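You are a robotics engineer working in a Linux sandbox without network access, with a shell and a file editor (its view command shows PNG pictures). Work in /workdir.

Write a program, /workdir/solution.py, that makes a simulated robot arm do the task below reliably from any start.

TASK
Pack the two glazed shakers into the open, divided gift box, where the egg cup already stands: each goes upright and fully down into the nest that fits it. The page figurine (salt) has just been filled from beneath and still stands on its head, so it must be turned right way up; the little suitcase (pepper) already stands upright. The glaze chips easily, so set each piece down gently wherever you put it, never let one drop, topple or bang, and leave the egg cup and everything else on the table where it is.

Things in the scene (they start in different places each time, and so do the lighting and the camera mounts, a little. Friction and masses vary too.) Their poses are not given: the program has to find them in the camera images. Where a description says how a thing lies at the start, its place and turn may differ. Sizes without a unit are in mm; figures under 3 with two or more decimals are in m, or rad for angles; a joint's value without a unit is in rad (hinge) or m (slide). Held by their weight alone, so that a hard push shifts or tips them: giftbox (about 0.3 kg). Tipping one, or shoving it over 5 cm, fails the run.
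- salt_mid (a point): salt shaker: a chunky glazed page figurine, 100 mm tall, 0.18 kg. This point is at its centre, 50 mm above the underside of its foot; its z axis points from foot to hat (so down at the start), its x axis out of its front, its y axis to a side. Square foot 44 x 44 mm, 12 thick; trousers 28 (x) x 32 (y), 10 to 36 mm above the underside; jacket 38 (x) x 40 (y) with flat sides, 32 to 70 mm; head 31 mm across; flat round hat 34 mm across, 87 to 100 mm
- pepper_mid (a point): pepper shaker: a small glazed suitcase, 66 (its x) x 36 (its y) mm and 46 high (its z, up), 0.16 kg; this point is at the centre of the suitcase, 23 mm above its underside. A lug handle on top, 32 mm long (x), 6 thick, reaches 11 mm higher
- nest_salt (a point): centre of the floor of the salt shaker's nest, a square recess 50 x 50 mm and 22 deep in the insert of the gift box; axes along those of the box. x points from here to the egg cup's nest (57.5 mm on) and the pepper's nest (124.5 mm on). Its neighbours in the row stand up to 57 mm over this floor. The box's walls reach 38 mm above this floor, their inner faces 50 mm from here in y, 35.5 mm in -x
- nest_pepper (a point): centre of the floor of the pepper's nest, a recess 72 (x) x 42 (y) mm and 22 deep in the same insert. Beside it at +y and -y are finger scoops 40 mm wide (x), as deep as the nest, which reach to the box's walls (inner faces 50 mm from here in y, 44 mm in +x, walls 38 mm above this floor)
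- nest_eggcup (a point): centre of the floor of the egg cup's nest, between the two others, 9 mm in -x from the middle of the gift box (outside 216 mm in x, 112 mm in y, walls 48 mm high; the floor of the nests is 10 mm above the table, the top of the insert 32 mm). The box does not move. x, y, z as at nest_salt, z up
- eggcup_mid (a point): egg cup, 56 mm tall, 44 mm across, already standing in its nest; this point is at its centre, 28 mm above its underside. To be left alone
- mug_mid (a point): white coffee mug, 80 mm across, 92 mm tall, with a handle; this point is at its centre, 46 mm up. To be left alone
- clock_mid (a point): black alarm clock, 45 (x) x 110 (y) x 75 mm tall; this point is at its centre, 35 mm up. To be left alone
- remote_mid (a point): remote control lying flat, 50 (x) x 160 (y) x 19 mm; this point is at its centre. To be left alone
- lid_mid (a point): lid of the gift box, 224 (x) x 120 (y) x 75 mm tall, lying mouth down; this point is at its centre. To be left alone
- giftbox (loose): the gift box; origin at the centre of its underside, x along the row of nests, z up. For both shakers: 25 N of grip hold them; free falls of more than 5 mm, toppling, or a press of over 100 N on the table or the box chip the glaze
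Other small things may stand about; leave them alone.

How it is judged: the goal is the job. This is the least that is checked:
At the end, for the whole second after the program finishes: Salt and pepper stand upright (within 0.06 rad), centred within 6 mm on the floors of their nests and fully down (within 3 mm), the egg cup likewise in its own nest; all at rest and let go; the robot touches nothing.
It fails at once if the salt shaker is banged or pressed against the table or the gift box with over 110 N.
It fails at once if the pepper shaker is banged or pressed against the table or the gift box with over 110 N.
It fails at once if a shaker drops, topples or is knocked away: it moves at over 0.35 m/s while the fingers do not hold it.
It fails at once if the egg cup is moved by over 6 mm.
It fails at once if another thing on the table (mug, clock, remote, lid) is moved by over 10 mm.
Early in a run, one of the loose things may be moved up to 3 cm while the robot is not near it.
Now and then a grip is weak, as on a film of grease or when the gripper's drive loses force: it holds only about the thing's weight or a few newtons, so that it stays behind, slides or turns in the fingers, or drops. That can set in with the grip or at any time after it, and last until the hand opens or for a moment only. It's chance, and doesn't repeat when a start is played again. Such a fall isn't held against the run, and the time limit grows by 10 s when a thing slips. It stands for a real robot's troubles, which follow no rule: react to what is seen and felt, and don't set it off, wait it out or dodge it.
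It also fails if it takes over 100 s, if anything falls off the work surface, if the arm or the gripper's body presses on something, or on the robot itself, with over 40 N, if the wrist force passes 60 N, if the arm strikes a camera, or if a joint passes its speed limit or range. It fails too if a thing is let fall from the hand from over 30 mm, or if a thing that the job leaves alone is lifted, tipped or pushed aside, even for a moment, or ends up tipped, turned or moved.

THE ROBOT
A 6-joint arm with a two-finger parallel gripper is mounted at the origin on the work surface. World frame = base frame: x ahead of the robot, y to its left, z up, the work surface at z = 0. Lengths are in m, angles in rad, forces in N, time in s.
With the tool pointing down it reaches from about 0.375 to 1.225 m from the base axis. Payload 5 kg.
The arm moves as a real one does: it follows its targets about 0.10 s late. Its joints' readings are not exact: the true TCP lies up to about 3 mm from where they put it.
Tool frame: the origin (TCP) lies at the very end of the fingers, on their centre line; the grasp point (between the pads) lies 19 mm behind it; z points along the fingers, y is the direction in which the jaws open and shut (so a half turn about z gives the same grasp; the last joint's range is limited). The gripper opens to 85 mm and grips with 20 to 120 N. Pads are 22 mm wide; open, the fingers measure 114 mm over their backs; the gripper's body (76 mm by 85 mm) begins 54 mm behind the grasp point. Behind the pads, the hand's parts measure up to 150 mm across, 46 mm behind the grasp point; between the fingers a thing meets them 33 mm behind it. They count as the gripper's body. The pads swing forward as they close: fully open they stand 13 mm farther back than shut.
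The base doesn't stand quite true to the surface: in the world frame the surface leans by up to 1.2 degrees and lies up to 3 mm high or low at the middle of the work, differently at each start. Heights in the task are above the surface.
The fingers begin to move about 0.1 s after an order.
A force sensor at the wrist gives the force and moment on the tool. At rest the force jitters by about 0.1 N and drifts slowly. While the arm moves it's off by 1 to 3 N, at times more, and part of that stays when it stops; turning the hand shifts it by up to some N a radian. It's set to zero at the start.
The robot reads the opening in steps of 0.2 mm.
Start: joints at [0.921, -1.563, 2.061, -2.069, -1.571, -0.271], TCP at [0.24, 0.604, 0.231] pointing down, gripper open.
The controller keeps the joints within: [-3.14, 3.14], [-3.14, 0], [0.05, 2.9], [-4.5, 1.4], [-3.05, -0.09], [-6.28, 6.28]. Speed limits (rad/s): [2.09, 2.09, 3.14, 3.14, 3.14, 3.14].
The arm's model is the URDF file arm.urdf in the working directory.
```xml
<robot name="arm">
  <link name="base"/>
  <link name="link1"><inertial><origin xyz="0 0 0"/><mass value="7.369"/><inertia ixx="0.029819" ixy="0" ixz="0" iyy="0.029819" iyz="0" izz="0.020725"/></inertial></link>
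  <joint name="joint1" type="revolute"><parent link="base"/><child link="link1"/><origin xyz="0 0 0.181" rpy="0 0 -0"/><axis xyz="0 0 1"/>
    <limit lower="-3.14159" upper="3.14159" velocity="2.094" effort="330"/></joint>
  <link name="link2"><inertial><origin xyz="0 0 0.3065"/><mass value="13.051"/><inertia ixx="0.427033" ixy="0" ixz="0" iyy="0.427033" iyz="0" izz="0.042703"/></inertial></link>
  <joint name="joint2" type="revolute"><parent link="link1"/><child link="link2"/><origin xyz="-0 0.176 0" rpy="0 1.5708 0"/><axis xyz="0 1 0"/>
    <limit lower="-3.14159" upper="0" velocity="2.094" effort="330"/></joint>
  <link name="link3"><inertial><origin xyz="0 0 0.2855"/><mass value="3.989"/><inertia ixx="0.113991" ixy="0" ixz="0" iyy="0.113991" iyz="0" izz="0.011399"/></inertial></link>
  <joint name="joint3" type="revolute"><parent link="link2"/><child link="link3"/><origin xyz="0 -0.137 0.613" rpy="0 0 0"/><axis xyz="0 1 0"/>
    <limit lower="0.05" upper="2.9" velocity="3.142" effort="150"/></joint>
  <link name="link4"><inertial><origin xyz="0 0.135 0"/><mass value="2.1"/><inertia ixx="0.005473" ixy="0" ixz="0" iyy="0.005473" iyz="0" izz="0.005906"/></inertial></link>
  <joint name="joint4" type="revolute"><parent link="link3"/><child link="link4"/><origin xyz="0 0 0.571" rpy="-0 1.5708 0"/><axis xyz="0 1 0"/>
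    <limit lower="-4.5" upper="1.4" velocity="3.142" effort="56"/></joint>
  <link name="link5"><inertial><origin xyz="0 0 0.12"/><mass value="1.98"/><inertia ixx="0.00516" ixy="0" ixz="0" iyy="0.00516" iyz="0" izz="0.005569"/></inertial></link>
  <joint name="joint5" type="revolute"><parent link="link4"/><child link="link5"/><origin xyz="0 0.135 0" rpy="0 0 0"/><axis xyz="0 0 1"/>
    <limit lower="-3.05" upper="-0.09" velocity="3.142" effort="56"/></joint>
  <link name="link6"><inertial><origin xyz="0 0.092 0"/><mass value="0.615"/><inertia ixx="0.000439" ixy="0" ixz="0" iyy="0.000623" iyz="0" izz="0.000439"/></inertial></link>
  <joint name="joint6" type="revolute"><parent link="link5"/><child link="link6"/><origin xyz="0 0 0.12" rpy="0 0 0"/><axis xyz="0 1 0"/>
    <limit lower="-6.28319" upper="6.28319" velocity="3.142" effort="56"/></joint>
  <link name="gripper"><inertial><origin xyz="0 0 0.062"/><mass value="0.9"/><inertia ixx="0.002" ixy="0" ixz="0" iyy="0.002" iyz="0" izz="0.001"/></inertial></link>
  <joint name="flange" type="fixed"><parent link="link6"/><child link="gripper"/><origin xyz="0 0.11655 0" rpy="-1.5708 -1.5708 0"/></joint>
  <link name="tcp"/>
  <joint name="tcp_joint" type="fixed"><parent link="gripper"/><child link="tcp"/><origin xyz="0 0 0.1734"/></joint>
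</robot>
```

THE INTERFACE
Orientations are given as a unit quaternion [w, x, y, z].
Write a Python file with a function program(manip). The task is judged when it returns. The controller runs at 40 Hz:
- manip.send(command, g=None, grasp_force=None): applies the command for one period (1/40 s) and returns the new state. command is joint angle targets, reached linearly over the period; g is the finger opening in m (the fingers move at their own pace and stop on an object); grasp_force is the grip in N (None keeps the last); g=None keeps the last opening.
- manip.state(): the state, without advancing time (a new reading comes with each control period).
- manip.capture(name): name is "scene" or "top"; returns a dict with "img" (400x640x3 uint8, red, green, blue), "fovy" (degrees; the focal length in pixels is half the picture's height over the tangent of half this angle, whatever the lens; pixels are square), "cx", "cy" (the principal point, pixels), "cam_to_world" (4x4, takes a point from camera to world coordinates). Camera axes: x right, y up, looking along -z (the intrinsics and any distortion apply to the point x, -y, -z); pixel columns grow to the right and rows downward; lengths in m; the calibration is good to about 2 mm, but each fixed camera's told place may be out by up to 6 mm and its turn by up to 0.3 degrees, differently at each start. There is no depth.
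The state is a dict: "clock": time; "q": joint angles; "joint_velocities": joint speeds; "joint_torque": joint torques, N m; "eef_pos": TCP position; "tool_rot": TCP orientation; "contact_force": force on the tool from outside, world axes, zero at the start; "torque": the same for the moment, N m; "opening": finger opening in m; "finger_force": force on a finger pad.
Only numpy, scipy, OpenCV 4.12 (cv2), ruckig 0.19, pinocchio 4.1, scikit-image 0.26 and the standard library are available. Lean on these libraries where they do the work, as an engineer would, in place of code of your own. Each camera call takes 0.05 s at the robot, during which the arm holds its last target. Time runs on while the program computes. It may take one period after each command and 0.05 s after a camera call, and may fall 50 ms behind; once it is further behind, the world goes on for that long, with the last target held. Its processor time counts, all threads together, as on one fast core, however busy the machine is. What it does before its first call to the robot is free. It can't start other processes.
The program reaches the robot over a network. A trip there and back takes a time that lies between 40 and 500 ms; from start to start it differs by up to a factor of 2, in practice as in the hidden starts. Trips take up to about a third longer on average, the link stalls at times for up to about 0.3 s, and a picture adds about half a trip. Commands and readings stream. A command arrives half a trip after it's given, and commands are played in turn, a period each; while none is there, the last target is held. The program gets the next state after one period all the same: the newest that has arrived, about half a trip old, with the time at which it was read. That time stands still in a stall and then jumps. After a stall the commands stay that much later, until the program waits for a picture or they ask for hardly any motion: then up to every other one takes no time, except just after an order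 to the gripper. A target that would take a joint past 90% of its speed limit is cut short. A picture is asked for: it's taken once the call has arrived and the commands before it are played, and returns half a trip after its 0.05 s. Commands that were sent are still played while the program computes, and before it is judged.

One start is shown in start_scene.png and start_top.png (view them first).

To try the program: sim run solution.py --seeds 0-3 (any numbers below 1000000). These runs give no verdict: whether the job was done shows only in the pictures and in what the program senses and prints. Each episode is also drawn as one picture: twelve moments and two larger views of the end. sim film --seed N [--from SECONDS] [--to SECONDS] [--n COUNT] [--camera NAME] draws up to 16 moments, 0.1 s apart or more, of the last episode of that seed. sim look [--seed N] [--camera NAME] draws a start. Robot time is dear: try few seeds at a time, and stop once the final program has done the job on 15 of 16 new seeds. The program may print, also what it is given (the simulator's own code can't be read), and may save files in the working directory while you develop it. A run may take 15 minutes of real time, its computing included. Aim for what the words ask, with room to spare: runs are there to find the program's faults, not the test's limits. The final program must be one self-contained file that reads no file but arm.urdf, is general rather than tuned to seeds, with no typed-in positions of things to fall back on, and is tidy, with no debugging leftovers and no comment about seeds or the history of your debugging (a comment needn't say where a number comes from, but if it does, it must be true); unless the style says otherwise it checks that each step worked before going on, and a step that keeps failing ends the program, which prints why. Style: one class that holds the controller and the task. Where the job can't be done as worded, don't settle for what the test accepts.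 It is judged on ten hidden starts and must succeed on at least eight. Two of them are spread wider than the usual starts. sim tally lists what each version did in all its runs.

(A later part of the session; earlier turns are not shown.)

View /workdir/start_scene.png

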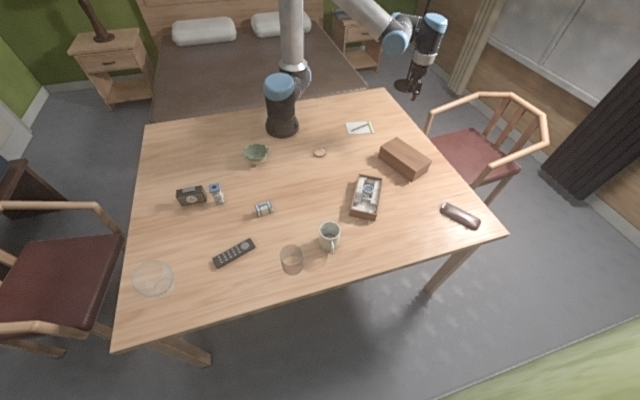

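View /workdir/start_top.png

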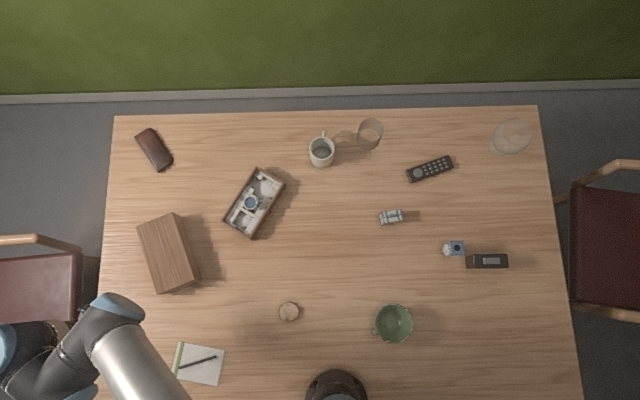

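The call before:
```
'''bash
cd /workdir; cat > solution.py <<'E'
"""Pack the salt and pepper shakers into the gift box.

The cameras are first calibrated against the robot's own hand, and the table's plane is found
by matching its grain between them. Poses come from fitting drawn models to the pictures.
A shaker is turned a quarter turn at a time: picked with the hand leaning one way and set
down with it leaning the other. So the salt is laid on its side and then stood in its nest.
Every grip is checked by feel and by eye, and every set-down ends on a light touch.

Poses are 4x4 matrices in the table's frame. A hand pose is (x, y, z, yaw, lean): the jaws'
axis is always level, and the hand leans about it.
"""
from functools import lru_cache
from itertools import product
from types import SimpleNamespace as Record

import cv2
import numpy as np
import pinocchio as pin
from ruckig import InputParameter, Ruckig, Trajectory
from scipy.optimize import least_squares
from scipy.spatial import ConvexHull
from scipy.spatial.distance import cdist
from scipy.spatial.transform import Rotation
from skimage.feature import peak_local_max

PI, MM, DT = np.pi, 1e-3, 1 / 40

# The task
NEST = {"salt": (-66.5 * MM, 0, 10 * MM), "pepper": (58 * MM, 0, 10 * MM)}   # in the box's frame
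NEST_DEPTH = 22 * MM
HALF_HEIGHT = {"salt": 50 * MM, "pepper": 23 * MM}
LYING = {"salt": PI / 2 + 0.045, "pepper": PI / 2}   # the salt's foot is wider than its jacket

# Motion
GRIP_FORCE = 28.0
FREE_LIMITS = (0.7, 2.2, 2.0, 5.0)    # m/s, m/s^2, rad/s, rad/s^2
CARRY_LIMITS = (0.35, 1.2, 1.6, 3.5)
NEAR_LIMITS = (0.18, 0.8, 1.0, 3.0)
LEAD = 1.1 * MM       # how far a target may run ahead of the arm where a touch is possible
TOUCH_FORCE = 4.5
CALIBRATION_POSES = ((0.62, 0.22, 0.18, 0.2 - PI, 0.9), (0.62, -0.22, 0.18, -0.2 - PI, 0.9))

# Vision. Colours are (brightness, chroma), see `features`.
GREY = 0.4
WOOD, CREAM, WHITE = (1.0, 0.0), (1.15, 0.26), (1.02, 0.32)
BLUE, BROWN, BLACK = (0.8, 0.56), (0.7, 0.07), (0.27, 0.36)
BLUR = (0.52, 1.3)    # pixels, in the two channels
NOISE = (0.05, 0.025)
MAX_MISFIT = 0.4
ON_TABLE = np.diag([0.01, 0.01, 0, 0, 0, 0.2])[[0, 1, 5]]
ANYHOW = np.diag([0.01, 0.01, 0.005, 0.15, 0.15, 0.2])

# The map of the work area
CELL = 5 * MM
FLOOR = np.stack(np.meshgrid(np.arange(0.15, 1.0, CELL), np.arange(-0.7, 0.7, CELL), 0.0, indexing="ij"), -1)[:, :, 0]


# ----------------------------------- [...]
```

        """Elbow-up joint angles for a hand pose, or None."""
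        if q is None:
            turn = np.arctan2(p[1], p[0]) - 0.3
            q = np.array([turn, -1.5, 2.2, -2.27, -PI / 2, turn - p[3] - PI])
        target = pin.SE3(self.table @ hand_pose(p))
        for _ in range(15):
            pin.framesForwardKinematics(self.model, self.data, q)
            error = pin.log6(self.data.oMf[self.tcp].actInv(target)).vector
            if np.abs(error).max() < 1e-5:
                return q
            step = np.linalg.solve(pin.computeFrameJacobian(self.model, self.data, q, self.tcp), error)
            q = q + step / max(1, np.abs(step).max() / 0.5)
        return None

    def spheres(self, q):
        """The arm as (x, y, z, radius) spheres: base and upper arm, forearm, wrist."""
        pin.forwardKinematics(self.model, self.data, q)
        links = (((1, (0, 0, -0.15), (0, 0, 0.03), 0.095, 3), (2, (0, 0, 0), (0, 0, 0.613), 0.085, 10),
                  (3, (0, 0.07, 0), (0, 0, 0), 0.075, 2)),
                 ((3, (0, 0, 0), (0, 0, 0.571), 0.058, 14),),
                 ((4, (0, -0.02, 0), (0, 0.135, 0), 0.058, 5), (5, (0, 0, -0.02), (0, 0, 0.12), 0.058, 5),
                  (6, (0, -0.02, 0), (0, 0.085, 0), 0.055, 4)))
        frames = [np.linalg.solve(self.table, frame.homogeneous) for frame in self.data.oMi]
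        return [np.vstack([np.column_stack([apply(frames[j], a + np.outer(np.arange(n) / (n - 1), np.subtract(b, a))),
                                            np.full(n, radius)]) for j, a, b, radius, n in group]) for group in links]

    def reach(self, p):
        """Joint angles for a hand pose if the arm is then clear of its limits, itself and the table."""
        q = self.ik(p)
        if q is None or (q < [-3, -3, 0.3, -4.3, -2.85, -6]).any() or (q > [3, -0.2, 2.8, 1.2, -0.3, 6]).any():
            return None
        upper, forearm, wrist = self.spheres(q)
        hand = np.column_stack([apply(hand_pose(p), [(0, 0, -0.13), (0, 0, -0.06)]), [0.06, 0.075]])
        for a, b in ((upper, wrist), (upper, hand), (forearm, hand)):
            if (cdist(a[:, :3], b[:, :3]) < a[:, 3:] + b[:, 3]).any():
                return None
        low = np.vstack([forearm, wrist])
        return q if (low[:, 2] - low[:, 3] > self.heights[2][cells(low)] + 0.02).all() else None

    # ------------------------------------------------------------ motion

    def step(self):
        self.state = self.manip.send(self.q, self.jaws, GRIP_FORCE)

    def measured(self):
        return self.fk(np.array(self.state["q"]))

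    def aim(self, p):
        self.q, self.at = self.ik(p, self.q), np.array(p)
        self.step()

    def settle(self, tolerance=0.4 * MM):
        target = self.fk(self.q)
        for _ in range(60):
            distance, angle = difference(target, self.measured())
            if distance < tolerance and angle < 8 * tolerance:
                break
            self.step()

    def lost_grip(self):
        return self.grip is not None and self.state["opening"] < self.grip.width - 18 * MM

    @staticmethod
    def profile(delta, limits):
        """The share of a straight, jerk-limited move that is done after each period."""
        length, angle = max(np.linalg.norm(delta[:3]), 1e-4), max(np.linalg.norm(delta[3:]), 1e-3)
        acceleration = min(limits[1] / length, limits[3] / angle)
        job, result = InputParameter(1), Trajectory(1)
        job.current_position, job.target_position = [0.0], [1.0]
        job.max_velocity = [min(limits[0] / length, limits[2] / angle)]
        job.max_acceleration, job.max_jerk = [acceleration], [8 * acceleration]
        Ruckig(1).calculate(job, result)
        times = np.minimum(np.arange(DT, result.duration + DT, DT), result.duration)
        return np.array([result.at_time(t)[0][0] for t in times])

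    def path(self, legs):
        """Hand poses, one a period, along (pose, limits) legs with slightly rounded corners."""
        poses, tail = self.at[None], 0
        for goal, limits in legs:
            delta = goal - poses[-1]
            share = self.profile(delta, limits)
            size = np.linalg.norm(delta * [1, 1, 1, 0.1, 0.1])
            overlap = min(tail, (share * size < 8 * MM).sum(), len(share) // 2)
            poses = np.vstack([poses, np.tile(poses[-1], (len(share) - overlap, 1))])
            poses[-len(share):] += np.outer(share, delta)
            tail = min(((1 - share) * size < 8 * MM).sum(), len(share) // 2)
        return poses

    def move(self, *legs):
        """Follow the legs. Brakes and returns False if the shaker falls out of the hand."""
        poses = self.path(legs)
        joints = [self.q]
        for p in poses:
            joints.append(self.ik(p, joints[-1]))
            if joints[-1] is None:
                raise RuntimeError("a planned move leaves the arm's reach")
        joints = np.array(joints[1:])
        joints += np.outer(np.linspace(1, 0, len(joints)) ** 2, self.q - joints[0])
        load = (np.abs(np.diff(joints, axis=0)) / DT / self.model.velocityLimit).max()
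        rate = min(1.0, 0.75 / max(load, 1e-6))
        rows, t, force = np.hstack([joints, poses]), 0.0, self.state["contact_force"]
        while t < len(rows) - 1 and rate > 0.05:
            t = min(t + rate, len(rows) - 1)
            k = min(int(t), len(rows) - 2)
            self.q, self.at = np.split(rows[k] + (t - k) * (rows[k + 1] - rows[k]), [6])
            self.step()
            if self.lost_grip():
                rate *= 0.7
            if self.state["contact_force"][2] - force[2] > 30:
                self.back_off()
                raise RuntimeError("the hand met something unexpected")
        return not self.lost_grip()

    def back_off(self):
        """Take the target back to where the arm really is."""
        self.q = np.array(self.state["q"])
        self.at[:3] = self.fk(self.q)[:3, 3]
        self.step()

    def route(self, goal):
        """Legs up, across and down to a hand pose, no higher than the things on the way demand."""
        points = np.vstack([body.points for body, _ in hand_bodies(max(self.jaws, self.state["opening"]), None)])
        if self.grip:
            points = np.vstack([points, apply(self.grip.held, SHAPES[self.grip.name].points)])

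        def lack(p):
            world = apply(hand_pose(p), points)
            return max(0.0, (self.heights[2][cells(world)] + 0.02 - world[:, 2]).max())

        a, b = raised(self.at, lack(self.at)), raised(goal, lack(goal))
        upright = np.array([1, 1, 1, 1, 0])
        for corners in ([a, b], [a, (a + b) / 2 * upright, b], [a, a * upright, b * upright, b]):
            between = np.vstack([np.linspace(p, q, 9) for p, q in zip(corners, corners[1:])])
            extra = max(map(lack, between))
            if all(self.reach(raised(p, extra)) is not None for p in between[1:-1]):
                across = CARRY_LIMITS if self.grip else FREE_LIMITS
                legs = [(raised(p, extra), across) for p in corners]
                return legs + [(goal, CARRY_LIMITS)]
        raise RuntimeError("there is no clear route for the arm")

    def feel_down(self, surfaces, margin):
        """Lower the hand until it feels a touch, and unload it. Returns the height and the
        place of the touch, or None. `surfaces` are the hand's heights at which a touch is
        expected, highest first; within `margin` of these the hand creeps."""
        forces, torques = [self.state["contact_force"]], [self.state["torque"]]
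        bottom, speed = surfaces[-1] - margin - 3 * MM, 0.0
        for _ in range(600):
            z = self.measured()[2, 3]
            past = np.s_[-16:max(1, len(forces) - 4)]
            push = self.state["contact_force"] - np.median(forces[past], 0)
            if push[2] > TOUCH_FORCE or self.state["contact_force"][2] - forces[0][2] > 2.5 * TOUCH_FORCE:
                moment = self.state["torque"] - np.median(torques[past], 0)
                self.aim(raised(self.at, z - self.at[2]))
                return Record(z=z, push=push, moment=moment)
            if self.lost_grip() or z < bottom + 0.4 * MM:
                carried = self.state["contact_force"][2] - forces[0][2] > 1.5
                return Record(z=z, push=None, moment=None) if carried and not self.lost_grip() else None
            safe = max([s + margin for s in surfaces if z > s - margin], default=z)
            room = self.at[2] - max(bottom, min(safe, z - LEAD))
            speed = min(speed + 0.6 * DT, 0.06, max(room, 0) * 8 + 0.008)
            self.aim(raised(self.at, -np.clip(room, 0, speed * DT)))
            forces.append(self.state["contact_force"])
            torques.append(self.state["torque"])
        raise RuntimeError("the arm does not follow its targets")

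    def close_hand(self, width):
        """Close gently. True if the fingers then press on something of about this width."""
        readings = []
        for _ in range(100):
            self.jaws = self.jaws - 0.05 * DT if self.jaws > width - 6 * MM else 0.0
            self.step()
            if self.jaws == 0 and (not readings or self.state["clock"] > readings[-1][0]):
                readings.append((self.state["clock"], self.state["opening"]))
            still = len(readings) > 4 and abs(readings[-1][1] - readings[-5][1]) < 0.3 * MM
            if still and (self.state["finger_force"] > 0.7 * GRIP_FORCE or len(readings) > 25):
                break
        return abs(self.state["opening"] - width) < 4 * MM and self.state["finger_force"] > 0.5 * GRIP_FORCE

    def open_hand(self):
        """Open gently until the fingers stand clear of what they held."""
        self.grip, self.jaws = None, self.state["opening"]
        goal = min(self.jaws + 16 * MM, 85 * MM)
        for _ in range(80):
            self.jaws = min(goal, self.jaws + 0.05 * DT)
            self.step()
            if self.state["opening"] > goal - 5 * MM:
                break
        self.jaws = goal

    def park(self):
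        """Take the arm out of both cameras' way."""
        self.refresh_map()
        self.move(*self.route(np.array([*self.home[:3], self.at[3], 0.0])))

    # ------------------------------------------------------------ seeing

    def view(self, name, q):
        """A camera in the table's frame, with the pixels that the arm leaves free at q."""
        camera = self.cameras[name]
        view = Record(name=name, **vars(camera), img=camera.backdrop)
        view.T = np.linalg.solve(self.table, camera.T)
        view.free = np.ones(view.img.shape[:2], np.float32)
        arm = np.vstack(self.spheres(q))
        for radius, uv, depth in zip(arm[:, 3], *project(view, arm[:, :3])):
            cv2.circle(view.free, uv.round().astype(int).tolist(), int(view.f * radius / depth) + 2, 0, -1)
        return view

    def look(self, names=("top", "scene")):
        self.settle()
        views = []
        for name in names:
            shot = self.manip.capture(name)
            self.state, rgb = self.manip.state(), shot["img"]
            if name not in self.cameras:
                camera = Record(T=np.array(shot["cam_to_world"]), centre=np.array([shot["cx"], shot["cy"]]) - 0.5,
                                f=rgb.shape[0] / 2 / np.tan(np.radians(shot["fovy"]) / 2),
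                                backdrop=np.full((*rgb.shape[:2], 2), WOOD, np.float32))
                camera.wood = table_colour(camera, rgb)
                self.cameras[name] = camera
            view = self.view(name, np.array(self.state["q"]))
            view.rgb, view.img = rgb, features(rgb, view.wood)
            views.append(view)
        return views

    def calibrate(self, empty):
        """Correct the cameras' poses by where they see the hand; `empty` are pictures without it."""
        sightings = {view.name: [] for view in empty}
        for p in CALIBRATION_POSES:
            self.move((np.array(p), FREE_LIMITS))
            for view, before in zip(self.look(), empty):
                view.backdrop, told = before.img, self.measured()
                (hand, _), (base, _) = hand_bodies(self.state["opening"], told)
                misfit, shift = match(view, hand, told, 6, [(base, told)])
                if misfit > 0.7:
                    raise RuntimeError(f"the {view.name} camera does not see the hand")
                T = slid(view, told, shift)
                T = refine([view], hand, T, np.pad(0.01 * view.T[:3, :2].T, ((0, 0), (0, 3))), [(base, T)])
                sightings[view.name].append((told[:3, 3], project(view, T[:3, 3])[0]))
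        spread = np.array([3 * MM] * 3 + [0.0025] * 3)
        for name, camera in self.cameras.items():
            points, pixels = map(np.array, zip(*sightings[name]))

            def residual(x):
                trial = Record(T=nudged(camera.T, x * spread), f=camera.f, centre=camera.centre)
                return np.r_[(project(trial, points)[0] - pixels).ravel() / 0.15, x]

            camera.T = nudged(camera.T, least_squares(residual, np.zeros(6)).x * spread)

    def survey(self):
        """Calibrate, then find the table, the box, the shakers and all the rest."""
        views = self.look()
        self.calibrate(views)
        for view in views:
            view.T = self.cameras[view.name].T
        self.table = table_plane(views)
        for view in views:
            view.T = np.linalg.solve(self.table, view.T)
        for name, pitch in (("box", 0), ("salt", PI), ("pepper", 0)):
            self.search(name, views, [(pitch, 0)], self.blue_spots(name, views[0]))
        self.clutter = clutter_heights(views, self.bodies())
        self.reference = views[0]

    def bodies(self, but=None):
        """The known things that are not in the hand."""
        held = self.grip and self.grip.name
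        return [(SHAPES[name], T) for name, T in self.where.items() if name not in (but, held)]

    def occluders(self, name):
        return self.bodies(name) + hand_bodies(self.state["opening"], self.measured())

    def blue_spots(self, name, view):
        """Pixels of the work area where something pale or blue of the thing's size stands out."""
        size = 10 if name == "box" else 4
        image = blueness(view.img) * view.free
        peaks = peak_local_max(blur(image, size) - blur(image, 2.5 * size), 3 * size // 2, threshold_abs=0.03)[:, ::-1]
        spots = []
        for pixel in peaks:
            p = at_height(view, pixel, 0.04)
            taken = any(np.all(np.abs(apply(np.linalg.inv(T), p)[:2]) < body.corners.max(0)[:2] + 5 * MM)
                        for body, T in self.bodies(name))
            if 0.3 < p[0] < 0.95 and abs(p[1]) < 0.65 and not taken:
                spots.append(pixel)
        return spots[:3 if name == "box" else 7]

    def fit(self, name, views, T):
        """Refine a pose. Returns the misfit and the pose."""
        body, others = SHAPES[name], self.occluders(name)
        shares = [visible_share(view, body, T, others) for view in views]
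        if max(shares) < 0.35:
            return np.inf, T
        views, shares = zip(*[(view, share) for view, share in zip(views, shares) if share > 0.3])
        on_table = resting(body, T)[2, 3] > T[2, 3] - 4 * MM
        T = refine(views, body, T, ON_TABLE if on_table else ANYHOW, others)
        return np.average([match(view, body, T, 0, others)[0] for view in views], weights=shares), T

    def search(self, name, views, rests, spots):
        """Find a thing near one of the top camera's pixels, in one of the (pitch, spin) attitudes."""
        body, view, others = SHAPES[name], views[0], self.bodies(name)
        ground, guesses = body_heights(others), []
        for pixel, (pitch, spin) in product(spots, rests):
            upright = abs(np.sin(pitch)) < 0.1
            period = {"salt": PI / 2, "pepper": PI}.get(name, 2 * PI) if upright else 2 * PI
            place = at_height(view, pixel, 0.04)
            near = others if ground[cells(place)] > 0 else []
            trials = []
            for yaw in np.arange(0, period, PI / 12 if upright else PI / 8):
                T = resting(body, pose(place, yaw, pitch, spin), ground if near else None)
                misfit, shift = match(view, body, T, 7, near)
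                trials.append((misfit, slid(view, T, shift)))
            guesses.append(min(trials, key=lambda trial: trial[0]))
        guesses.sort(key=lambda guess: guess[0])
        fits = [self.fit(name, views, resting(body, T, ground)) for misfit, T in guesses[:4]
                if misfit < guesses[0][0] + 0.1]
        misfit, T = min(fits, key=lambda fit: fit[0], default=(np.inf, None))
        if misfit > MAX_MISFIT:
            raise RuntimeError(f"the {name} cannot be found")
        self.where[name] = T
        self.say(f"{name} found at {T[:3, 3].round(3)}, misfit {misfit:.2f}")

    def track(self, name, views):
        """Update a thing's pose, which may have changed by a few cm. False if it is not seen."""
        body, T, others = SHAPES[name], self.where[name], self.occluders(name)
        view = max(views, key=lambda view: visible_share(view, body, T, others))
        misfit, shift = match(view, body, T, 12, others)
        if misfit > MAX_MISFIT / 2 or np.abs(shift).max() > 1:
            turned = [nudged(T, [0, 0, 0, 0, 0, turn]) for turn in np.linspace(-0.36, 0.36, 7)]
            (_, shift), T = min(((match(view, body, U, 12, others), U) for U in turned), key=lambda t: t[0][0])
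            T = slid(view, T, shift)
        misfit, T = self.fit(name, views, T)
        if misfit > MAX_MISFIT:
            return False
        distance, angle = difference(T, self.where[name])
        if name != "box" or distance + 0.07 * angle > 2.5 * MM:   # the box's first fit had the clearest view
            self.where[name] = T
        return True

    def recover(self, name):
        """Look for a shaker that may have ended up anywhere, any way up."""
        self.park()
        views = self.look()
        if self.track("box", views) and self.where[name] is not None and self.track(name, views):
            return
        change = blur(np.abs(views[0].img - self.reference.img)[..., 1], 3)
        inside = [pixel for pixel in peak_local_max(change, 6, threshold_abs=0.04)[:, ::-1]
                  if body_heights(self.bodies(name))[cells(at_height(views[0], pixel, 0.04))] > 0]
        rests = [(0, 0), (LYING[name], 0), (PI, 0) if name == "salt" else (PI / 2, PI / 2)]
        self.search(name, views, rests, self.blue_spots(name, views[0])[:4] + inside[:3])

    def inspect(self, views):
        """Check how the shaker sits in the hand. False, with the grip updated, if it has slipped."""
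        grip, hand = self.grip, self.measured()
        body, others, expected = SHAPES[grip.name], self.occluders(grip.name), hand @ grip.held
        shares = [visible_share(view, body, expected, others) for view in views]
        best = views[int(np.argmax(shares))]
        views = [view for view, share in zip(views, shares) if share > 0.25 or view is best]
        axis = hand[:3, 1]
        plane = np.array([4 * MM * np.cross(axis, [0, 0, 1]), [0, 0, 8 * MM]])
        freedom = np.vstack([np.pad(plane, ((0, 0), (0, 3))), [0, 0, 0, *(0.15 * axis)]])

        def fitted(T):
            T = refine(views, body, T, freedom, others)
            return np.mean([match(view, body, T, 0, others)[0] for view in views]), T

        def unmoved(T):
            distance, angle = difference(T, expected)
            return distance < 4 * MM and angle < 0.09

        misfit, T = fitted(expected)
        if misfit > MAX_MISFIT or not unmoved(T):
            pads, guesses = pose(apply(hand, (0, 0, -0.014))), []
            for turn, drop in product(np.arange(-1.6, 1.7, 0.2), (0, 0.008, 0.016, 0.026)):
                U = nudged(pads, [0, 0, -drop, *(turn * axis)]) @ np.linalg.solve(pads, expected)
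                guesses.append((match(best, body, U, 1, others)[0], U))
            guesses.sort(key=lambda guess: guess[0])
            misfit, T = min([(misfit, T)] + [fitted(U) for _, U in guesses[:2]], key=lambda fit: fit[0])
        self.say(f"in hand {np.round(difference(T, expected), 4)} misfit {misfit:.2f} shares {np.round(shares, 2)}")
        if unmoved(T):
            return True
        grip.held = np.linalg.solve(hand, T)
        return False

    # ------------------------------------------------------------ planning

    def refresh_map(self, but=None):
        """Heights of all that is to be kept clear of, grown by 5, 15 and 30 mm."""
        heights = np.maximum(self.clutter, body_heights(self.bodies(but)))
        self.heights = [grown(heights, radius) for radius in (1, 3, 6)]

    def crowding(self, p, opening):
        """A cost, in seconds, for the hand's nearness to things. Infinite if it would touch one."""
        points = np.vstack([apply(T, body.points) for body, T in hand_bodies(opening, hand_pose(p))])
        index = cells(points)
        depths = [(heights[index] - points[:, 2]).max() for heights in self.heights]
        if points[:, 2].min() < 4 * MM or depths[0] > 0.03:
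            return np.inf
        return sum(cost * np.clip(depth / 0.02 + 0.2, 0, 1.5) for cost, depth in zip((20, 3, 0.7), depths))

    @staticmethod
    def travel_time(a, b):
        return max(np.linalg.norm(a[:3] - b[:3]) / 0.4, np.linalg.norm(a[3:] - b[3:]) / 1.6) + 0.02 * (b[3] + PI) ** 2

    def sight(self, q, hand, opening, name, T):
        """The largest share of a thing that a camera would see past the arm and the hand."""
        others = self.bodies(name) + hand_bodies(opening, hand)
        return max(visible_share(self.view(camera, q), SHAPES[name], T, others) for camera in self.cameras)

    def grasp(self, name, spin, lean):
        """The grip on a shaker with the jaws along its y axis turned by -spin, or None."""
        T = self.where[name]
        frame = T @ pose(spin=-spin)
        if abs(frame[2, 1]) > 0.45:
            return None
        yaw = self.at[3] + wrap(np.arctan2(-frame[0, 1], frame[1, 1]) - self.at[3])
        pitch = np.arctan2(frame[:2, 2] @ [np.cos(yaw), np.sin(yaw)], frame[2, 2])
        across = abs(np.sin(spin)) > 0.5
        width, along, depth = (66 if across else 36, 1, 0) if name == "pepper" else (39, 1, 7)
        if abs(pitch) < PI / 4:
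            suits, goal = abs(lean - pitch) < 0.75, 0.0
            along, depth = along + 3, 0
        elif abs(pitch) < 3 * PI / 4:
            suits, goal = lean * np.sign(pitch) > 0.75, 0.0
        else:
            suits, goal = 0.5 < abs(lean) < 0.75, np.sign(lean) * LYING[name]
            width, along, depth = (44, -44, 13) if name == "salt" else (width, 0, 0)
        if not suits:
            return None
        p = np.array([*apply(T, (0, 0, along * MM)), yaw, lean])
        p[:3] = apply(hand_pose(p), (0, 0, depth * MM))
        held = np.linalg.solve(hand_pose(p), pose(T[:3, 3], yaw, pitch, spin))
        held[1, 3] = 0
        return Record(name=name, spin=spin, pick=p, held=held, goal=goal, width=width * MM,
                      opening=min(width + 20, 85) * MM, fits=goal == 0 and not (name == "pepper" and across))

    @staticmethod
    def slant(grip):
        """The hand's lean minus the pitch of the shaker in it."""
        return np.arctan2(grip.held[0, 2], -grip.held[2, 2])

    def setting(self, grip, place, yaw):
        """The hand pose that rests the held shaker at its goal pitch on a place."""
        p = np.array([0, 0, 0, yaw, wrap(grip.goal + self.slant(grip))])
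        T = hand_pose(p) @ grip.held
        p[:3] = place - T[:3, 3] + [0, 0, T[2, 3] - apply(T, SHAPES[grip.name].corners)[:, 2].min()]
        return p

    def nest_setting(self, grip, near_yaw):
        box = self.where["box"]
        yaw = heading(box) + PI * np.round((near_yaw - heading(box)) / PI)
        return self.setting(grip, apply(box, NEST[grip.name]), yaw)

    def free_places(self, start):
        """A few roomy places on the table, not far from `start` and the box."""
        room = cv2.distanceTransform((self.heights[0] == 0).astype(np.uint8), cv2.DIST_L2, 5) * CELL
        detour = sum(np.linalg.norm(FLOOR[..., :2] - p[:2], axis=2) for p in (start, self.where["box"][:3, 3]))
        radius = np.linalg.norm(FLOOR, axis=2)
        score = np.where((radius > 0.45) & (radius < 0.8) & (FLOOR[..., 0] > 0.38) & (room > 0.06),
                         1 + np.minimum(room, 0.11) - 0.1 * detour, 0)
        places = []
        while score.max() > 0 and len(places) < 4:
            places.append(FLOOR[np.unravel_index(score.argmax(), score.shape)])
            score[np.linalg.norm(FLOOR - places[-1], axis=2) < 0.06] = 0
        return places

    def table_setting(self, grip, start, places):
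        """The cost and hand pose of the best way to set a shaker on the table."""
        options = []
        for place, turn in product(places, np.arange(-5, 7) * PI / 6):
            p = self.setting(grip, place, start[3] + turn)
            poses = [p] if abs(np.sin(grip.goal)) < 0.5 else [p, np.array([*place[:2], 0.016, p[3], np.sign(grip.goal)])]
            cost = self.travel_time(start, p) + 3 * places.index(place) / 10 if False else self.travel_time(start, p)
            options.append((cost + sum(self.crowding(u, grip.opening) for u in poses), poses))
        best = (np.inf, None)
        for cost, poses in sorted(options, key=lambda option: option[0]):
            if cost >= best[0]:
                break
            if all(self.reach(u) is not None for u in poses):
                above = [raised(poses[0], 0.035), *(self.hover(u, 0.045) for u in poses[1:])]
                shaker = [hand_pose(p) @ grip.held for p in (above[0], poses[0])]
                seen = min(self.sight(self.ik(u), hand_pose(u), grip.width, grip.name, T) for u, T in zip(above, shaker))
                best = min(best, (cost + 10 * max(0, 0.6 - seen), poses[0]), key=lambda option: option[0])
        return best

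    @staticmethod
    def hover(p, top):
        """The hand pose over p from which a thing as high as `top` is looked at."""
        return raised(p, top + 0.03 - p[2])

    def plan(self, name):
        """The best grip on a shaker, and the hand pose at which to set it down."""
        self.refresh_map(but=name)
        T, picks = self.where[name], []
        top = apply(T, SHAPES[name].corners)[:, 2].max()
        for spin, lean in product(np.arange(4) * PI / 2, (0, 0.3, -0.3, 0.55, -0.55, 0.7, -0.7, 0.85, -0.85, 1, -1)):
            grip = self.grasp(name, spin, lean)
            if grip:
                steepest = max(abs(lean), abs(wrap(grip.goal + self.slant(grip))))
                cost = self.travel_time(self.at, grip.pick) + self.crowding(grip.pick, grip.opening) + 4 * steepest
                picks.append((cost + (0 if grip.fits else 12), grip))
        best, places = (np.inf, None, None), None
        for cost, grip in sorted(picks, key=lambda pick: pick[0]):
            if cost + 1 >= best[0]:
                break
            grip.hover = self.hover(grip.pick, top)
            q = self.reach(grip.hover)
            if q is None or self.reach(grip.pick) is None:
                continue
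            cost += 6 * max(0, 0.6 - self.sight(q, hand_pose(grip.hover), grip.opening, name, T))
            options = []
            if grip.fits:
                for p in (self.nest_setting(grip, grip.pick[3] + turn) for turn in (-PI / 2, PI / 2)):
                    if self.reach(p) is not None and self.reach(raised(p, 0.08)) is not None:
                        extra = self.travel_time(grip.pick, p) + self.crowding(p, grip.width + 14 * MM)
                        options.append((cost + extra, grip, p))
            if not options:
                places, grip.fits, cost = places or self.free_places(T[:3, 3]), False, cost + 12 * grip.fits
                extra, p = self.table_setting(grip, grip.pick, places)
                options.append((cost + extra, grip, p))
            best = min(best, *options, key=lambda option: option[0])
        if best[1] is None:
            raise RuntimeError(f"there is no clear way to move the {name}")
        return best[1:]

    def showing(self, grip, p):
        """A hand pose beside the box, near the setting p, where the held shaker is well seen."""
        box, options = self.where["box"], []
        for side, turn in product((-0.115, 0.115), (0, -0.6, 0.6, -1.2, 1.2)):
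            u = p + [*(side * box[:2, 1]), 0.075, turn, 0]
            T = hand_pose(u) @ grip.held
            u[2] += max(0, self.heights[2][cells(T[:3, 3])] - 0.065)
            options.append((self.travel_time(self.at, u) + self.travel_time(u, p), u))
        best = (np.inf, raised(p, 0.075))
        for cost, u in sorted(options, key=lambda option: option[0]):
            q = self.reach(u) if cost < best[0] else None
            if q is not None:
                seen = self.sight(q, hand_pose(u), grip.width, grip.name, hand_pose(u) @ grip.held)
                cost += 10 * max(0, 0.55 - seen) + self.crowding(u, grip.width)
                best = min(best, (cost, u), key=lambda option: option[0])
        return best[1]

    # ------------------------------------------------------------ the steps of the task

    def pick(self, name):
        """Take hold of a shaker. Returns where to set it down, or None if it is not held."""
        for _ in range(3):
            grip, setting = self.plan(name)
            self.refresh_map()
            self.jaws = grip.opening
            self.move(*self.route(grip.hover))
            before = self.where[name]
            if not self.track(name, self.look()):
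                self.say(f"the {name} is not where it was")
                self.recover(name)
                continue
            distance, angle = difference(before, self.where[name])
            self.say(f"track {distance:.4f} {angle:.3f} pick {grip.pick.round(3)} set {setting.round(3)}")
            update = self.grasp(name, grip.spin, grip.pick[4])
            if update and distance < 8 * MM and angle < 0.2:
                break
            self.say(f"the {name} has moved by {distance / MM:.0f} mm")
        else:
            raise RuntimeError(f"the {name} is never seen in the same place twice")
        grip.pick, grip.held = update.pick, update.held
        self.move((raised(grip.pick, grip.hover[2] - grip.pick[2]), NEAR_LIMITS), (grip.pick, NEAR_LIMITS))
        self.settle(2 * MM)
        if not self.close_hand(grip.width):
            self.say(f"poor grip on the {name}: {self.state['opening'] / MM:.0f} mm, {self.state['finger_force']:.0f} N")
            self.open_hand()
            return None
        self.grip = grip
        return setting

    def carry(self, setting):
        """Bring the shaker near its setting and check the grip. If it has slipped, it goes to the
        table instead, on the face that is nearest down. Returns the setting, or None if it fell."""
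        grip = self.grip
        grip.slipped = False
        for _ in range(4):
            self.refresh_map()
            if not self.move(*self.route(self.showing(grip, setting) if grip.fits else raised(setting, 0.035))):
                return None
            views = self.look()
            if self.lost_grip():
                return None
            if self.inspect(views):
                if not grip.fits:
                    return setting
                if not self.track("box", views):
                    raise RuntimeError("the box is not where it was")
                return self.nest_setting(grip, setting[3])
            self.say(f"the {grip.name} has slipped in the fingers")
            grip.slipped, grip.fits = True, False
            pitch = self.at[4] - self.slant(grip)
            rests = [0, LYING[grip.name], -LYING[grip.name]] + [PI] * (grip.name == "salt")
            places = self.free_places(self.at)
            for grip.goal in sorted(rests, key=lambda rest: abs(wrap(rest - pitch))):
                setting = self.table_setting(grip, self.at, places)[1]
                if setting is not None:
                    break
            else:
                raise RuntimeError(f"there is no place to set the {grip.name} down")
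        return setting

    def insert(self, setting):
        """Lower the shaker to its nest's floor, stepping aside whenever it meets the rim."""
        for _ in range(6):
            self.settle(1.5 * MM)
            touch = self.feel_down([setting[2] + NEST_DEPTH, setting[2]], 4 * MM)
            if touch is None or touch.z < setting[2] + 6 * MM:
                return touch
            # The rim pushes up on the side towards which the shaker is off.
            T = self.measured()
            base = apply(T @ self.grip.held, (0, 0, -HALF_HEIGHT[self.grip.name]))
            moment = touch.moment + np.cross(apply(T, (0, 0, -0.1734)) - base, touch.push)
            side = np.array([-moment[1], moment[0], 0]) / touch.push[2] @ self.where["box"][:3, :3]
            self.say(f"the {self.grip.name} met the rim at {(side / MM).round()} {(touch.z - setting[2]) / MM:.1f}")
            above = raised(self.at, 3 * MM)
            aside = above - [*(self.where["box"][:3, :3] @ np.clip(side / 8, -2.2 * MM, 2.2 * MM)), 0, 0]
            self.move((above, NEAR_LIMITS))
            self.move((aside, NEAR_LIMITS))
        raise RuntimeError(f"the {self.grip.name} does not go into its nest")

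    def put(self, setting):
        """Set the shaker down and let go. False if it left the hand before it touched."""
        grip = self.grip
        if grip.fits:
            above = raised(setting, 0.075)
            legs = (above, CARRY_LIMITS), (raised(setting, NEST_DEPTH + 8 * MM), NEAR_LIMITS)
            touch = self.move(*legs) and self.insert(setting)
        else:
            touch = self.feel_down([setting[2]], 10 * MM if grip.slipped else 4 * MM)
        if not touch:
            if not self.lost_grip():
                raise RuntimeError(f"the {grip.name} finds no support where it should")
            return False
        self.settle()
        self.say(f"touch {(touch.z - setting[2]) / MM:.1f}")
        T = self.measured() @ grip.held
        self.where[grip.name] = nudged(T, [0, 0, setting[2] - touch.z, 0, 0, 0])
        self.open_hand()
        if grip.fits:
            self.packed.add(grip.name)
        self.say(f"the {grip.name} is {'in its nest' if grip.fits else 'set down on the table'}")
        return True

    def transfer(self, name):
        """Move a shaker one step nearer to its nest."""
        setting = self.pick(name)
        if setting is None:
            return
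        setting = self.carry(setting)
        if setting is None or not self.put(setting):
            self.say(f"the {name} is no longer in the hand")
            self.grip = None
            self.move((raised(self.at, 0.06), NEAR_LIMITS))
            self.recover(name)

    def seated(self, name):
        T = np.linalg.solve(self.where["box"], self.where[name])
        offset = T[:3, 3] - NEST[name] - [0, 0, HALF_HEIGHT[name]]
        self.say(f"{name} offset {(offset / MM).round(1)} {np.arccos(T[2, 2]):.3f}")
        return np.linalg.norm(offset[:2]) < 7 * MM and abs(offset[2]) < 6 * MM and T[2, 2] > np.cos(0.15)

    def verify(self):
        """Step back, and keep as packed only what is seen to sit in its nest."""
        self.park()
        views = self.look()
        for name in NEST:
            if not self.track(name, views):
                self.recover(name)
            if not self.seated(name):
                self.say(f"the {name} does not sit in its nest")
                self.packed.discard(name)

    def run(self):
        self.survey()
        for _ in range(9):
            self.transfer(next(name for name in NEST if name not in self.packed))
            if len(self.packed) == len(NEST):
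                self.verify()
            if len(self.packed) == len(NEST):
                return self.say("both shakers are packed")
        raise RuntimeError("too many attempts have failed")


def program(manip):
    packer = Packer(manip)
    try:
        packer.run()
    except RuntimeError as reason:
        packer.say(f"stopped: {reason}")
E
sed -i 's/ + 3 \* places.index(place) \/ 10 if False else self.travel_time(start, p)//' solution.py
cat > dev/a5.py <<'E'
import pickle,numpy as np
from scipy.spatial.transform import Rotation as R
np.set_printoptions(precision=3,suppress=True,linewidth=200)
log,pics=pickle.load(open('data/explore2.pkl','rb'))
L=[l for l in log if l['tag'] in('down',)]
for l in L[-45:]:print(round(l['clock'],2),l['P'][2].round(4),l['eef_pos'][2].round(4),l['contact_force'],l['torque'])
L=[l for l in log if l['tag'] in('rel',)]
for l in L[:20]:print(round(l['clock'],2),l['opening'],l['finger_force'],l['contact_force'],l['torque'])
for p in pics: print(p['name'],p['P'],p['state']['contact_force'],p['state']['torque'])
E
python3 dev/a5.py
```

```text
45.84 0.0156 0.0166 [-0.62  -0.441 -2.506] [ 2.23  -0.012 -0.017]
45.87 0.0156 0.0164 [-0.408 -0.372 -2.785] [ 2.234 -0.001 -0.009]
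45.89 0.0154 0.0163 [-0.556 -0.475 -2.797] [ 2.24  -0.002 -0.005]
45.92 0.0153 0.0161 [-0.54  -0.015 -2.769] [ 2.231 -0.004 -0.011]
45.94 0.0151 0.016 [-0.383 -0.248 -3.078] [ 2.261  0.009 -0.013]
45.97 0.015 0.0159 [-0.461 -0.405 -2.786] [ 2.242 -0.011 -0.013]
45.99 0.0149 0.0158 [-0.63  -0.257 -2.786] [ 2.255 -0.004 -0.009]
46.02 0.0148 0.0157 [-0.278 -0.315 -2.762] [ 2.255 -0.003 -0.008]
46.04 0.0147 0.0156 [-0.289 -0.414 -2.876] [ 2.235  0.008 -0.006]
46.08 0.0146 0.0154 [-0.426 -0.35  -2.748] [ 2.23 -0.01 -0.01]
46.1 0.0144 0.0153 [-0.784 -0.434 -2.596] [ 2.233 -0.013 -0.003]
46.12 0.0143 0.0151 [-0.684 -0.468 -2.526] [ 2.222  0.012 -0.022]
46.15 0.0141 0.015 [-0.52  -0.229 -2.574] [ 2.22  -0.008 -0.005]
46.17 0.014 0.0149 [-0.412 -0.496 -2.672] [ 2.239  0.008 -0.008]
46.18 0.0139 0.0149 [-0.501 -0.405 -2.75 ] [ 2.227 -0.014 -0.021]
46.22 0.0139 0.0147 [-0.234 -0.477 -2.506] [ 2.232 -0.01  -0.021]
46.24 0.0137 0.0146 [-0.506 -0.576 -2.553] [ 2.236 -0.003 -0.019]
46.27 0.0136 0.0144 [-0.3   -0.445 -2.634] [2.237 0.003 0.003]
46.3 0.0134 0.0143 [-0.418 -0.459 -2.96 ] [ 2.232 -0.023 -0.016]
46.32 0.0133 0.0142 [-0.503 -0.61  -2.898] [ 2.256 -0.02  -0.01 ]
46.35 0.0132 0.0141 [-1.461  0.066  1.102] [ 1.408  0.058 -0.176]
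46.38 0.0141 0.014 [-1.414  0.227  2.627] [ 1.103  0.079 -0.221]
46.4 0.0141 0.014 [-1.803  0.624  4.511] [ 0.71   0.129 -0.322]
46.41 0.0141 0.014 [-2.008  0.64   5.087] [ 0.579  0.121 -0.339]
46.45 0.0141 0.0139 [-2.609  1.029  8.863] [-0.223  0.184 -0.464]
46.48 0.0141 0.0139 [-2.925  1.055 10.978] [-0.688  0.214 -0.533]
46.5 0.0141 0.0139 [-2.986  1.105 11.105] [-0.764  0.211 -0.517]
46.52 0.0141 0.014 [-1.719  0.336  6.702] [ 0.147  0.076 -0.265]
46.54 0.0141 0.014 [-0.179 -1.034  1.469] [ 1.104 -0.16   0.092]
46.57 0.0141 0.014 [-0.152 -0.797  0.452] [ 1.497 -0.112  0.077]
46.6 0.0141 0.0141 [-0.006 -0.936 -0.417] [ 1.677 -0.124  0.085]
46.62 0.0141 0.0141 [ 0.007 -0.96  -0.861] [ 1.762 -0.099  0.07 ]
46.65 0.0141 0.0141 [-0.091 -0.66  -0.595] [ 1.776 -0.097  0.08 ]
46.67 0.0141 0.0141 [-0.137 -0.38  -0.975] [ 1.778 -0.103  0.075]
46.69 0.0141 0.0141 [-0.102 -0.45  -0.692] [ 1.776 -0.099  0.071]
46.73 0.0141 0.0141 [ 0.043 -0.285 -0.97 ] [ 1.771 -0.106  0.078]
46.75 0.0141 0.0141 [ 0.123 -0.523 -0.952] [ 1.782 -0.131  0.09 ]
46.77 0.0141 0.0141 [-0.038 -0.597 -0.881] [ 1.786 -0.118  0.079]
46.8 0.0141 0.0141 [-0.014 -0.437 -0.845] [ 1.762 -0.118  0.084]
46.83 0.0141 0.0141 [ 0.156 -0.682 -0.82 ] [ 1.765 -0.119  0.09 ]
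46.85 0.0141 0.0141 [-0.045 -0.559 -0.761] [ 1.755 -0.114  0.082]
46.87 0.0141 0.0141 [-0.032 -0.45  -0.845] [ 1.759 -0.113  0.092]
46.89 0.0141 0.0141 [-0.093 -0.585 -0.605] [ 1.765 -0.114  0.098]
46.92 0.0141 0.0141 [-0.112 -0.531 -0.719] [ 1.763 -0.112  0.09 ]
46.94 0.0141 0.0141 [-0.062 -0.461 -0.716] [ 1.762 -0.13   0.071]
46.98 0.043068 48.553876876831055 [-0.047 -0.329 -0.718] [ 1.761 -0.111  0.095]
46.99 0.043068 48.554179072380066 [-0.093 -0.441 -0.777] [ 1.775 -0.115  0.083]
47.02 0.043068 48.554184436798096 [ 0.106 -0.554 -0.771] [ 1.775 -0.119  0.082]
47.05 0.043068 48.554129004478455 [-0.032 -0.445 -0.828] [ 1.768 -0.115  0.088]
47.06 0.043068 48.55436682701111 [-0.076 -0.305 -0.825] [ 1.758 -0.118  0.083]
47.1 0.043068 48.5539448261261 [ 0.028 -0.449 -0.612] [ 1.768 -0.116  0.079]
47.12 0.043068 48.55472803115845 [-0.314 -0.425 -0.658] [ 1.754 -0.097  0.076]
47.14 0.043068 48.55437755584717 [-0.055 -0.435 -0.739] [ 1.768 -0.104  0.092]
47.16 0.043068 48.55362832546234 [ 0.012 -0.514 -0.677] [ 1.753 -0.125  0.096]
47.19 0.04656 0.0 [-0.421 -0.172 -0.814] [ 1.709 -0.022  0.   ]
47.22 0.050052 0.0 [-0.538 -0.227 -0.754] [ 1.709 -0.002 -0.021]
47.25 0.054902 0.0 [-0.68  -0.273 -0.701] [ 1.677  0.    -0.015]
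47.27 0.058588 0.0 [-0.577 -0.265 -0.7  ] [ 1.693  0.011 -0.028]
47.29 0.06111 0.0 [-0.504 -0.545 -0.778] [ 1.699  0.006 -0.002]
47.32 0.064602 0.0 [-0.683 -0.381 -0.777] [ 1.707 -0.006 -0.025]
47.35 0.069064 0.0 [-0.544 -0.519 -0.773] [ 1.687 -0.012 -0.006]
47.37 0.069646 0.0 [-0.572 -0.581 -0.741] [ 1.685  0.006 -0.027]
47.4 0.070034 0.0 [-0.608 -0.311 -0.673] [ 1.694 -0.009 -0.016]
47.42 0.070034 0.0 [-0.572 -0.675 -0.742] [ 1.707  0.008 -0.009]
47.45 0.070034 0.0 [-0.423 -0.491 -0.778] [ 1.686  0.006 -0.014]
start [ 0.24   0.604  0.231 -1.95   0.   ] [-0.003 -0.049  0.037] [0.005 0.006 0.011]
start [ 0.24   0.604  0.231 -1.95   0.   ] [-0.191 -0.044  0.123] [-0.002 -0.008  0.001]
open [ 0.55   0.42   0.2   -3.142  0.9  ] [ 0.343 -0.766  0.661] [-0.025  1.59  -0.013]
open [ 0.55   0.42   0.2   -3.142  0.9  ] [ 0.394 -0.941  0.515] [-0.03   1.581 -0.009]
open [ 0.62   0.     0.17  -3.142  0.9  ] [ 0.416 -0.788  0.891] [-0.019  1.582  0.003]
open [ 0.62   0.     0.17  -3.142  0.9  ] [ 0.471 -0.574  0.728] [-0.001  1.569  0.003]
open [ 0.6   -0.4    0.16  -3.142  0.9  ] [ 0.231 -0.527  0.67 ] [-0.023  1.576  0.006]
open [ 0.6   -0.4    0.16  -3.142  0.9  ] [ 0.174 -0.43   0.647] [-0.015  1.574 -0.002]
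gr [ 0.55   0.05   0.91  -3.142  1.571] [ 0.074 -0.659  1.326] [-0.018  2.006 -0.015]
gr [ 0.55   0.05   0.91  -3.142  1.571] [-0.223 -1.879  0.236] [ 0.007  2.052 -0.043]
look [ 0.5    0.3    0.25  -3.142  0.   ] [ 0.831 -1.009  0.194] [-0.04  -0.024 -0.004]
look [ 0.5    0.3    0.25  -3.142  0.   ] [ 1.017 -0.906 -0.05 ] [-0.045 -0.041 -0.013]
open [ 0.592 -0.182  0.14  -2.623  0.6  ] [ 0.38  -0.083  0.37 ] [-0.574  0.983 -0.006]
open [ 0.592 -0.182  0.14  -2.623  0.6  ] [ 0.28  -0.007  0.551] [-0.581  0.968  0.012]
salthold [ 0.627 -0.163  0.2   -2.623  0.6  ] [ 0.393 -0.335 -1.348] [-0.735  1.255  0.016]
salthold [ 0.627 -0.163  0.2   -2.623  0.6  ] [ 0.192 -0.383 -1.471] [-0.744  1.246 -0.01 ]
salt [ 0.53   0.05   0.89  -3.142  1.571] [-0.177 -0.621 -0.828] [-0.005  2.632  0.004]
salt [ 0.53   0.05   0.89  -3.142  1.571] [-0.227 -1.719 -1.824] [-0.053  2.676 -0.04 ]
salt [ 0.53   0.05   0.89  -3.142  1.571] [-0.298  0.32  -2.01 ] [0.035 2.677 0.038]
salt [ 0.58   0.05   0.82  -3.142  0.971] [ 0.331 -0.752 -1.288] [-0.003  2.15  -0.   ]
salthold [ 0.5   -0.06   0.15  -1.571 -0.971] [-0.257 -0.214 -2.844] [ 2.239 -0.016  0.01 ]
salthold [ 0.5   -0.06   0.15  -1.571 -0.971] [-0.156 -0.287 -2.754] [ 2.251 -0.008 -0.01 ]
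saltlow [ 0.5   -0.06   0.025 -1.571 -0.971] [-0.232 -0.347 -2.691] [ 2.242 -0.006  0.   ]
saltlow [ 0.5   -0.06   0.025 -1.571 -0.971] [-0.542 -0.188 -2.643] [ 2.222 -0.005 -0.02 ]
lying [ 0.5   -0.01   0.108 -1.571 -0.971] [-0.436 -0.029 -0.763] [1.697 0.003 0.003]
lying [ 0.5   -0.01   0.108 -1.571 -0.971] [-0.557 -0.098 -0.82 ] [ 1.698 -0.002 -0.018]
lying [ 0.4    0.45   0.3   -3.142  0.   ] [ 0.789 -0.845 -0.071] [-0.031 -0.034 -0.012]
lying [ 0.4    0.45   0.3   -3.142  0.   ] [ 1.001 -0.813  0.052] [-0.036 -0.022 -0.004]
```

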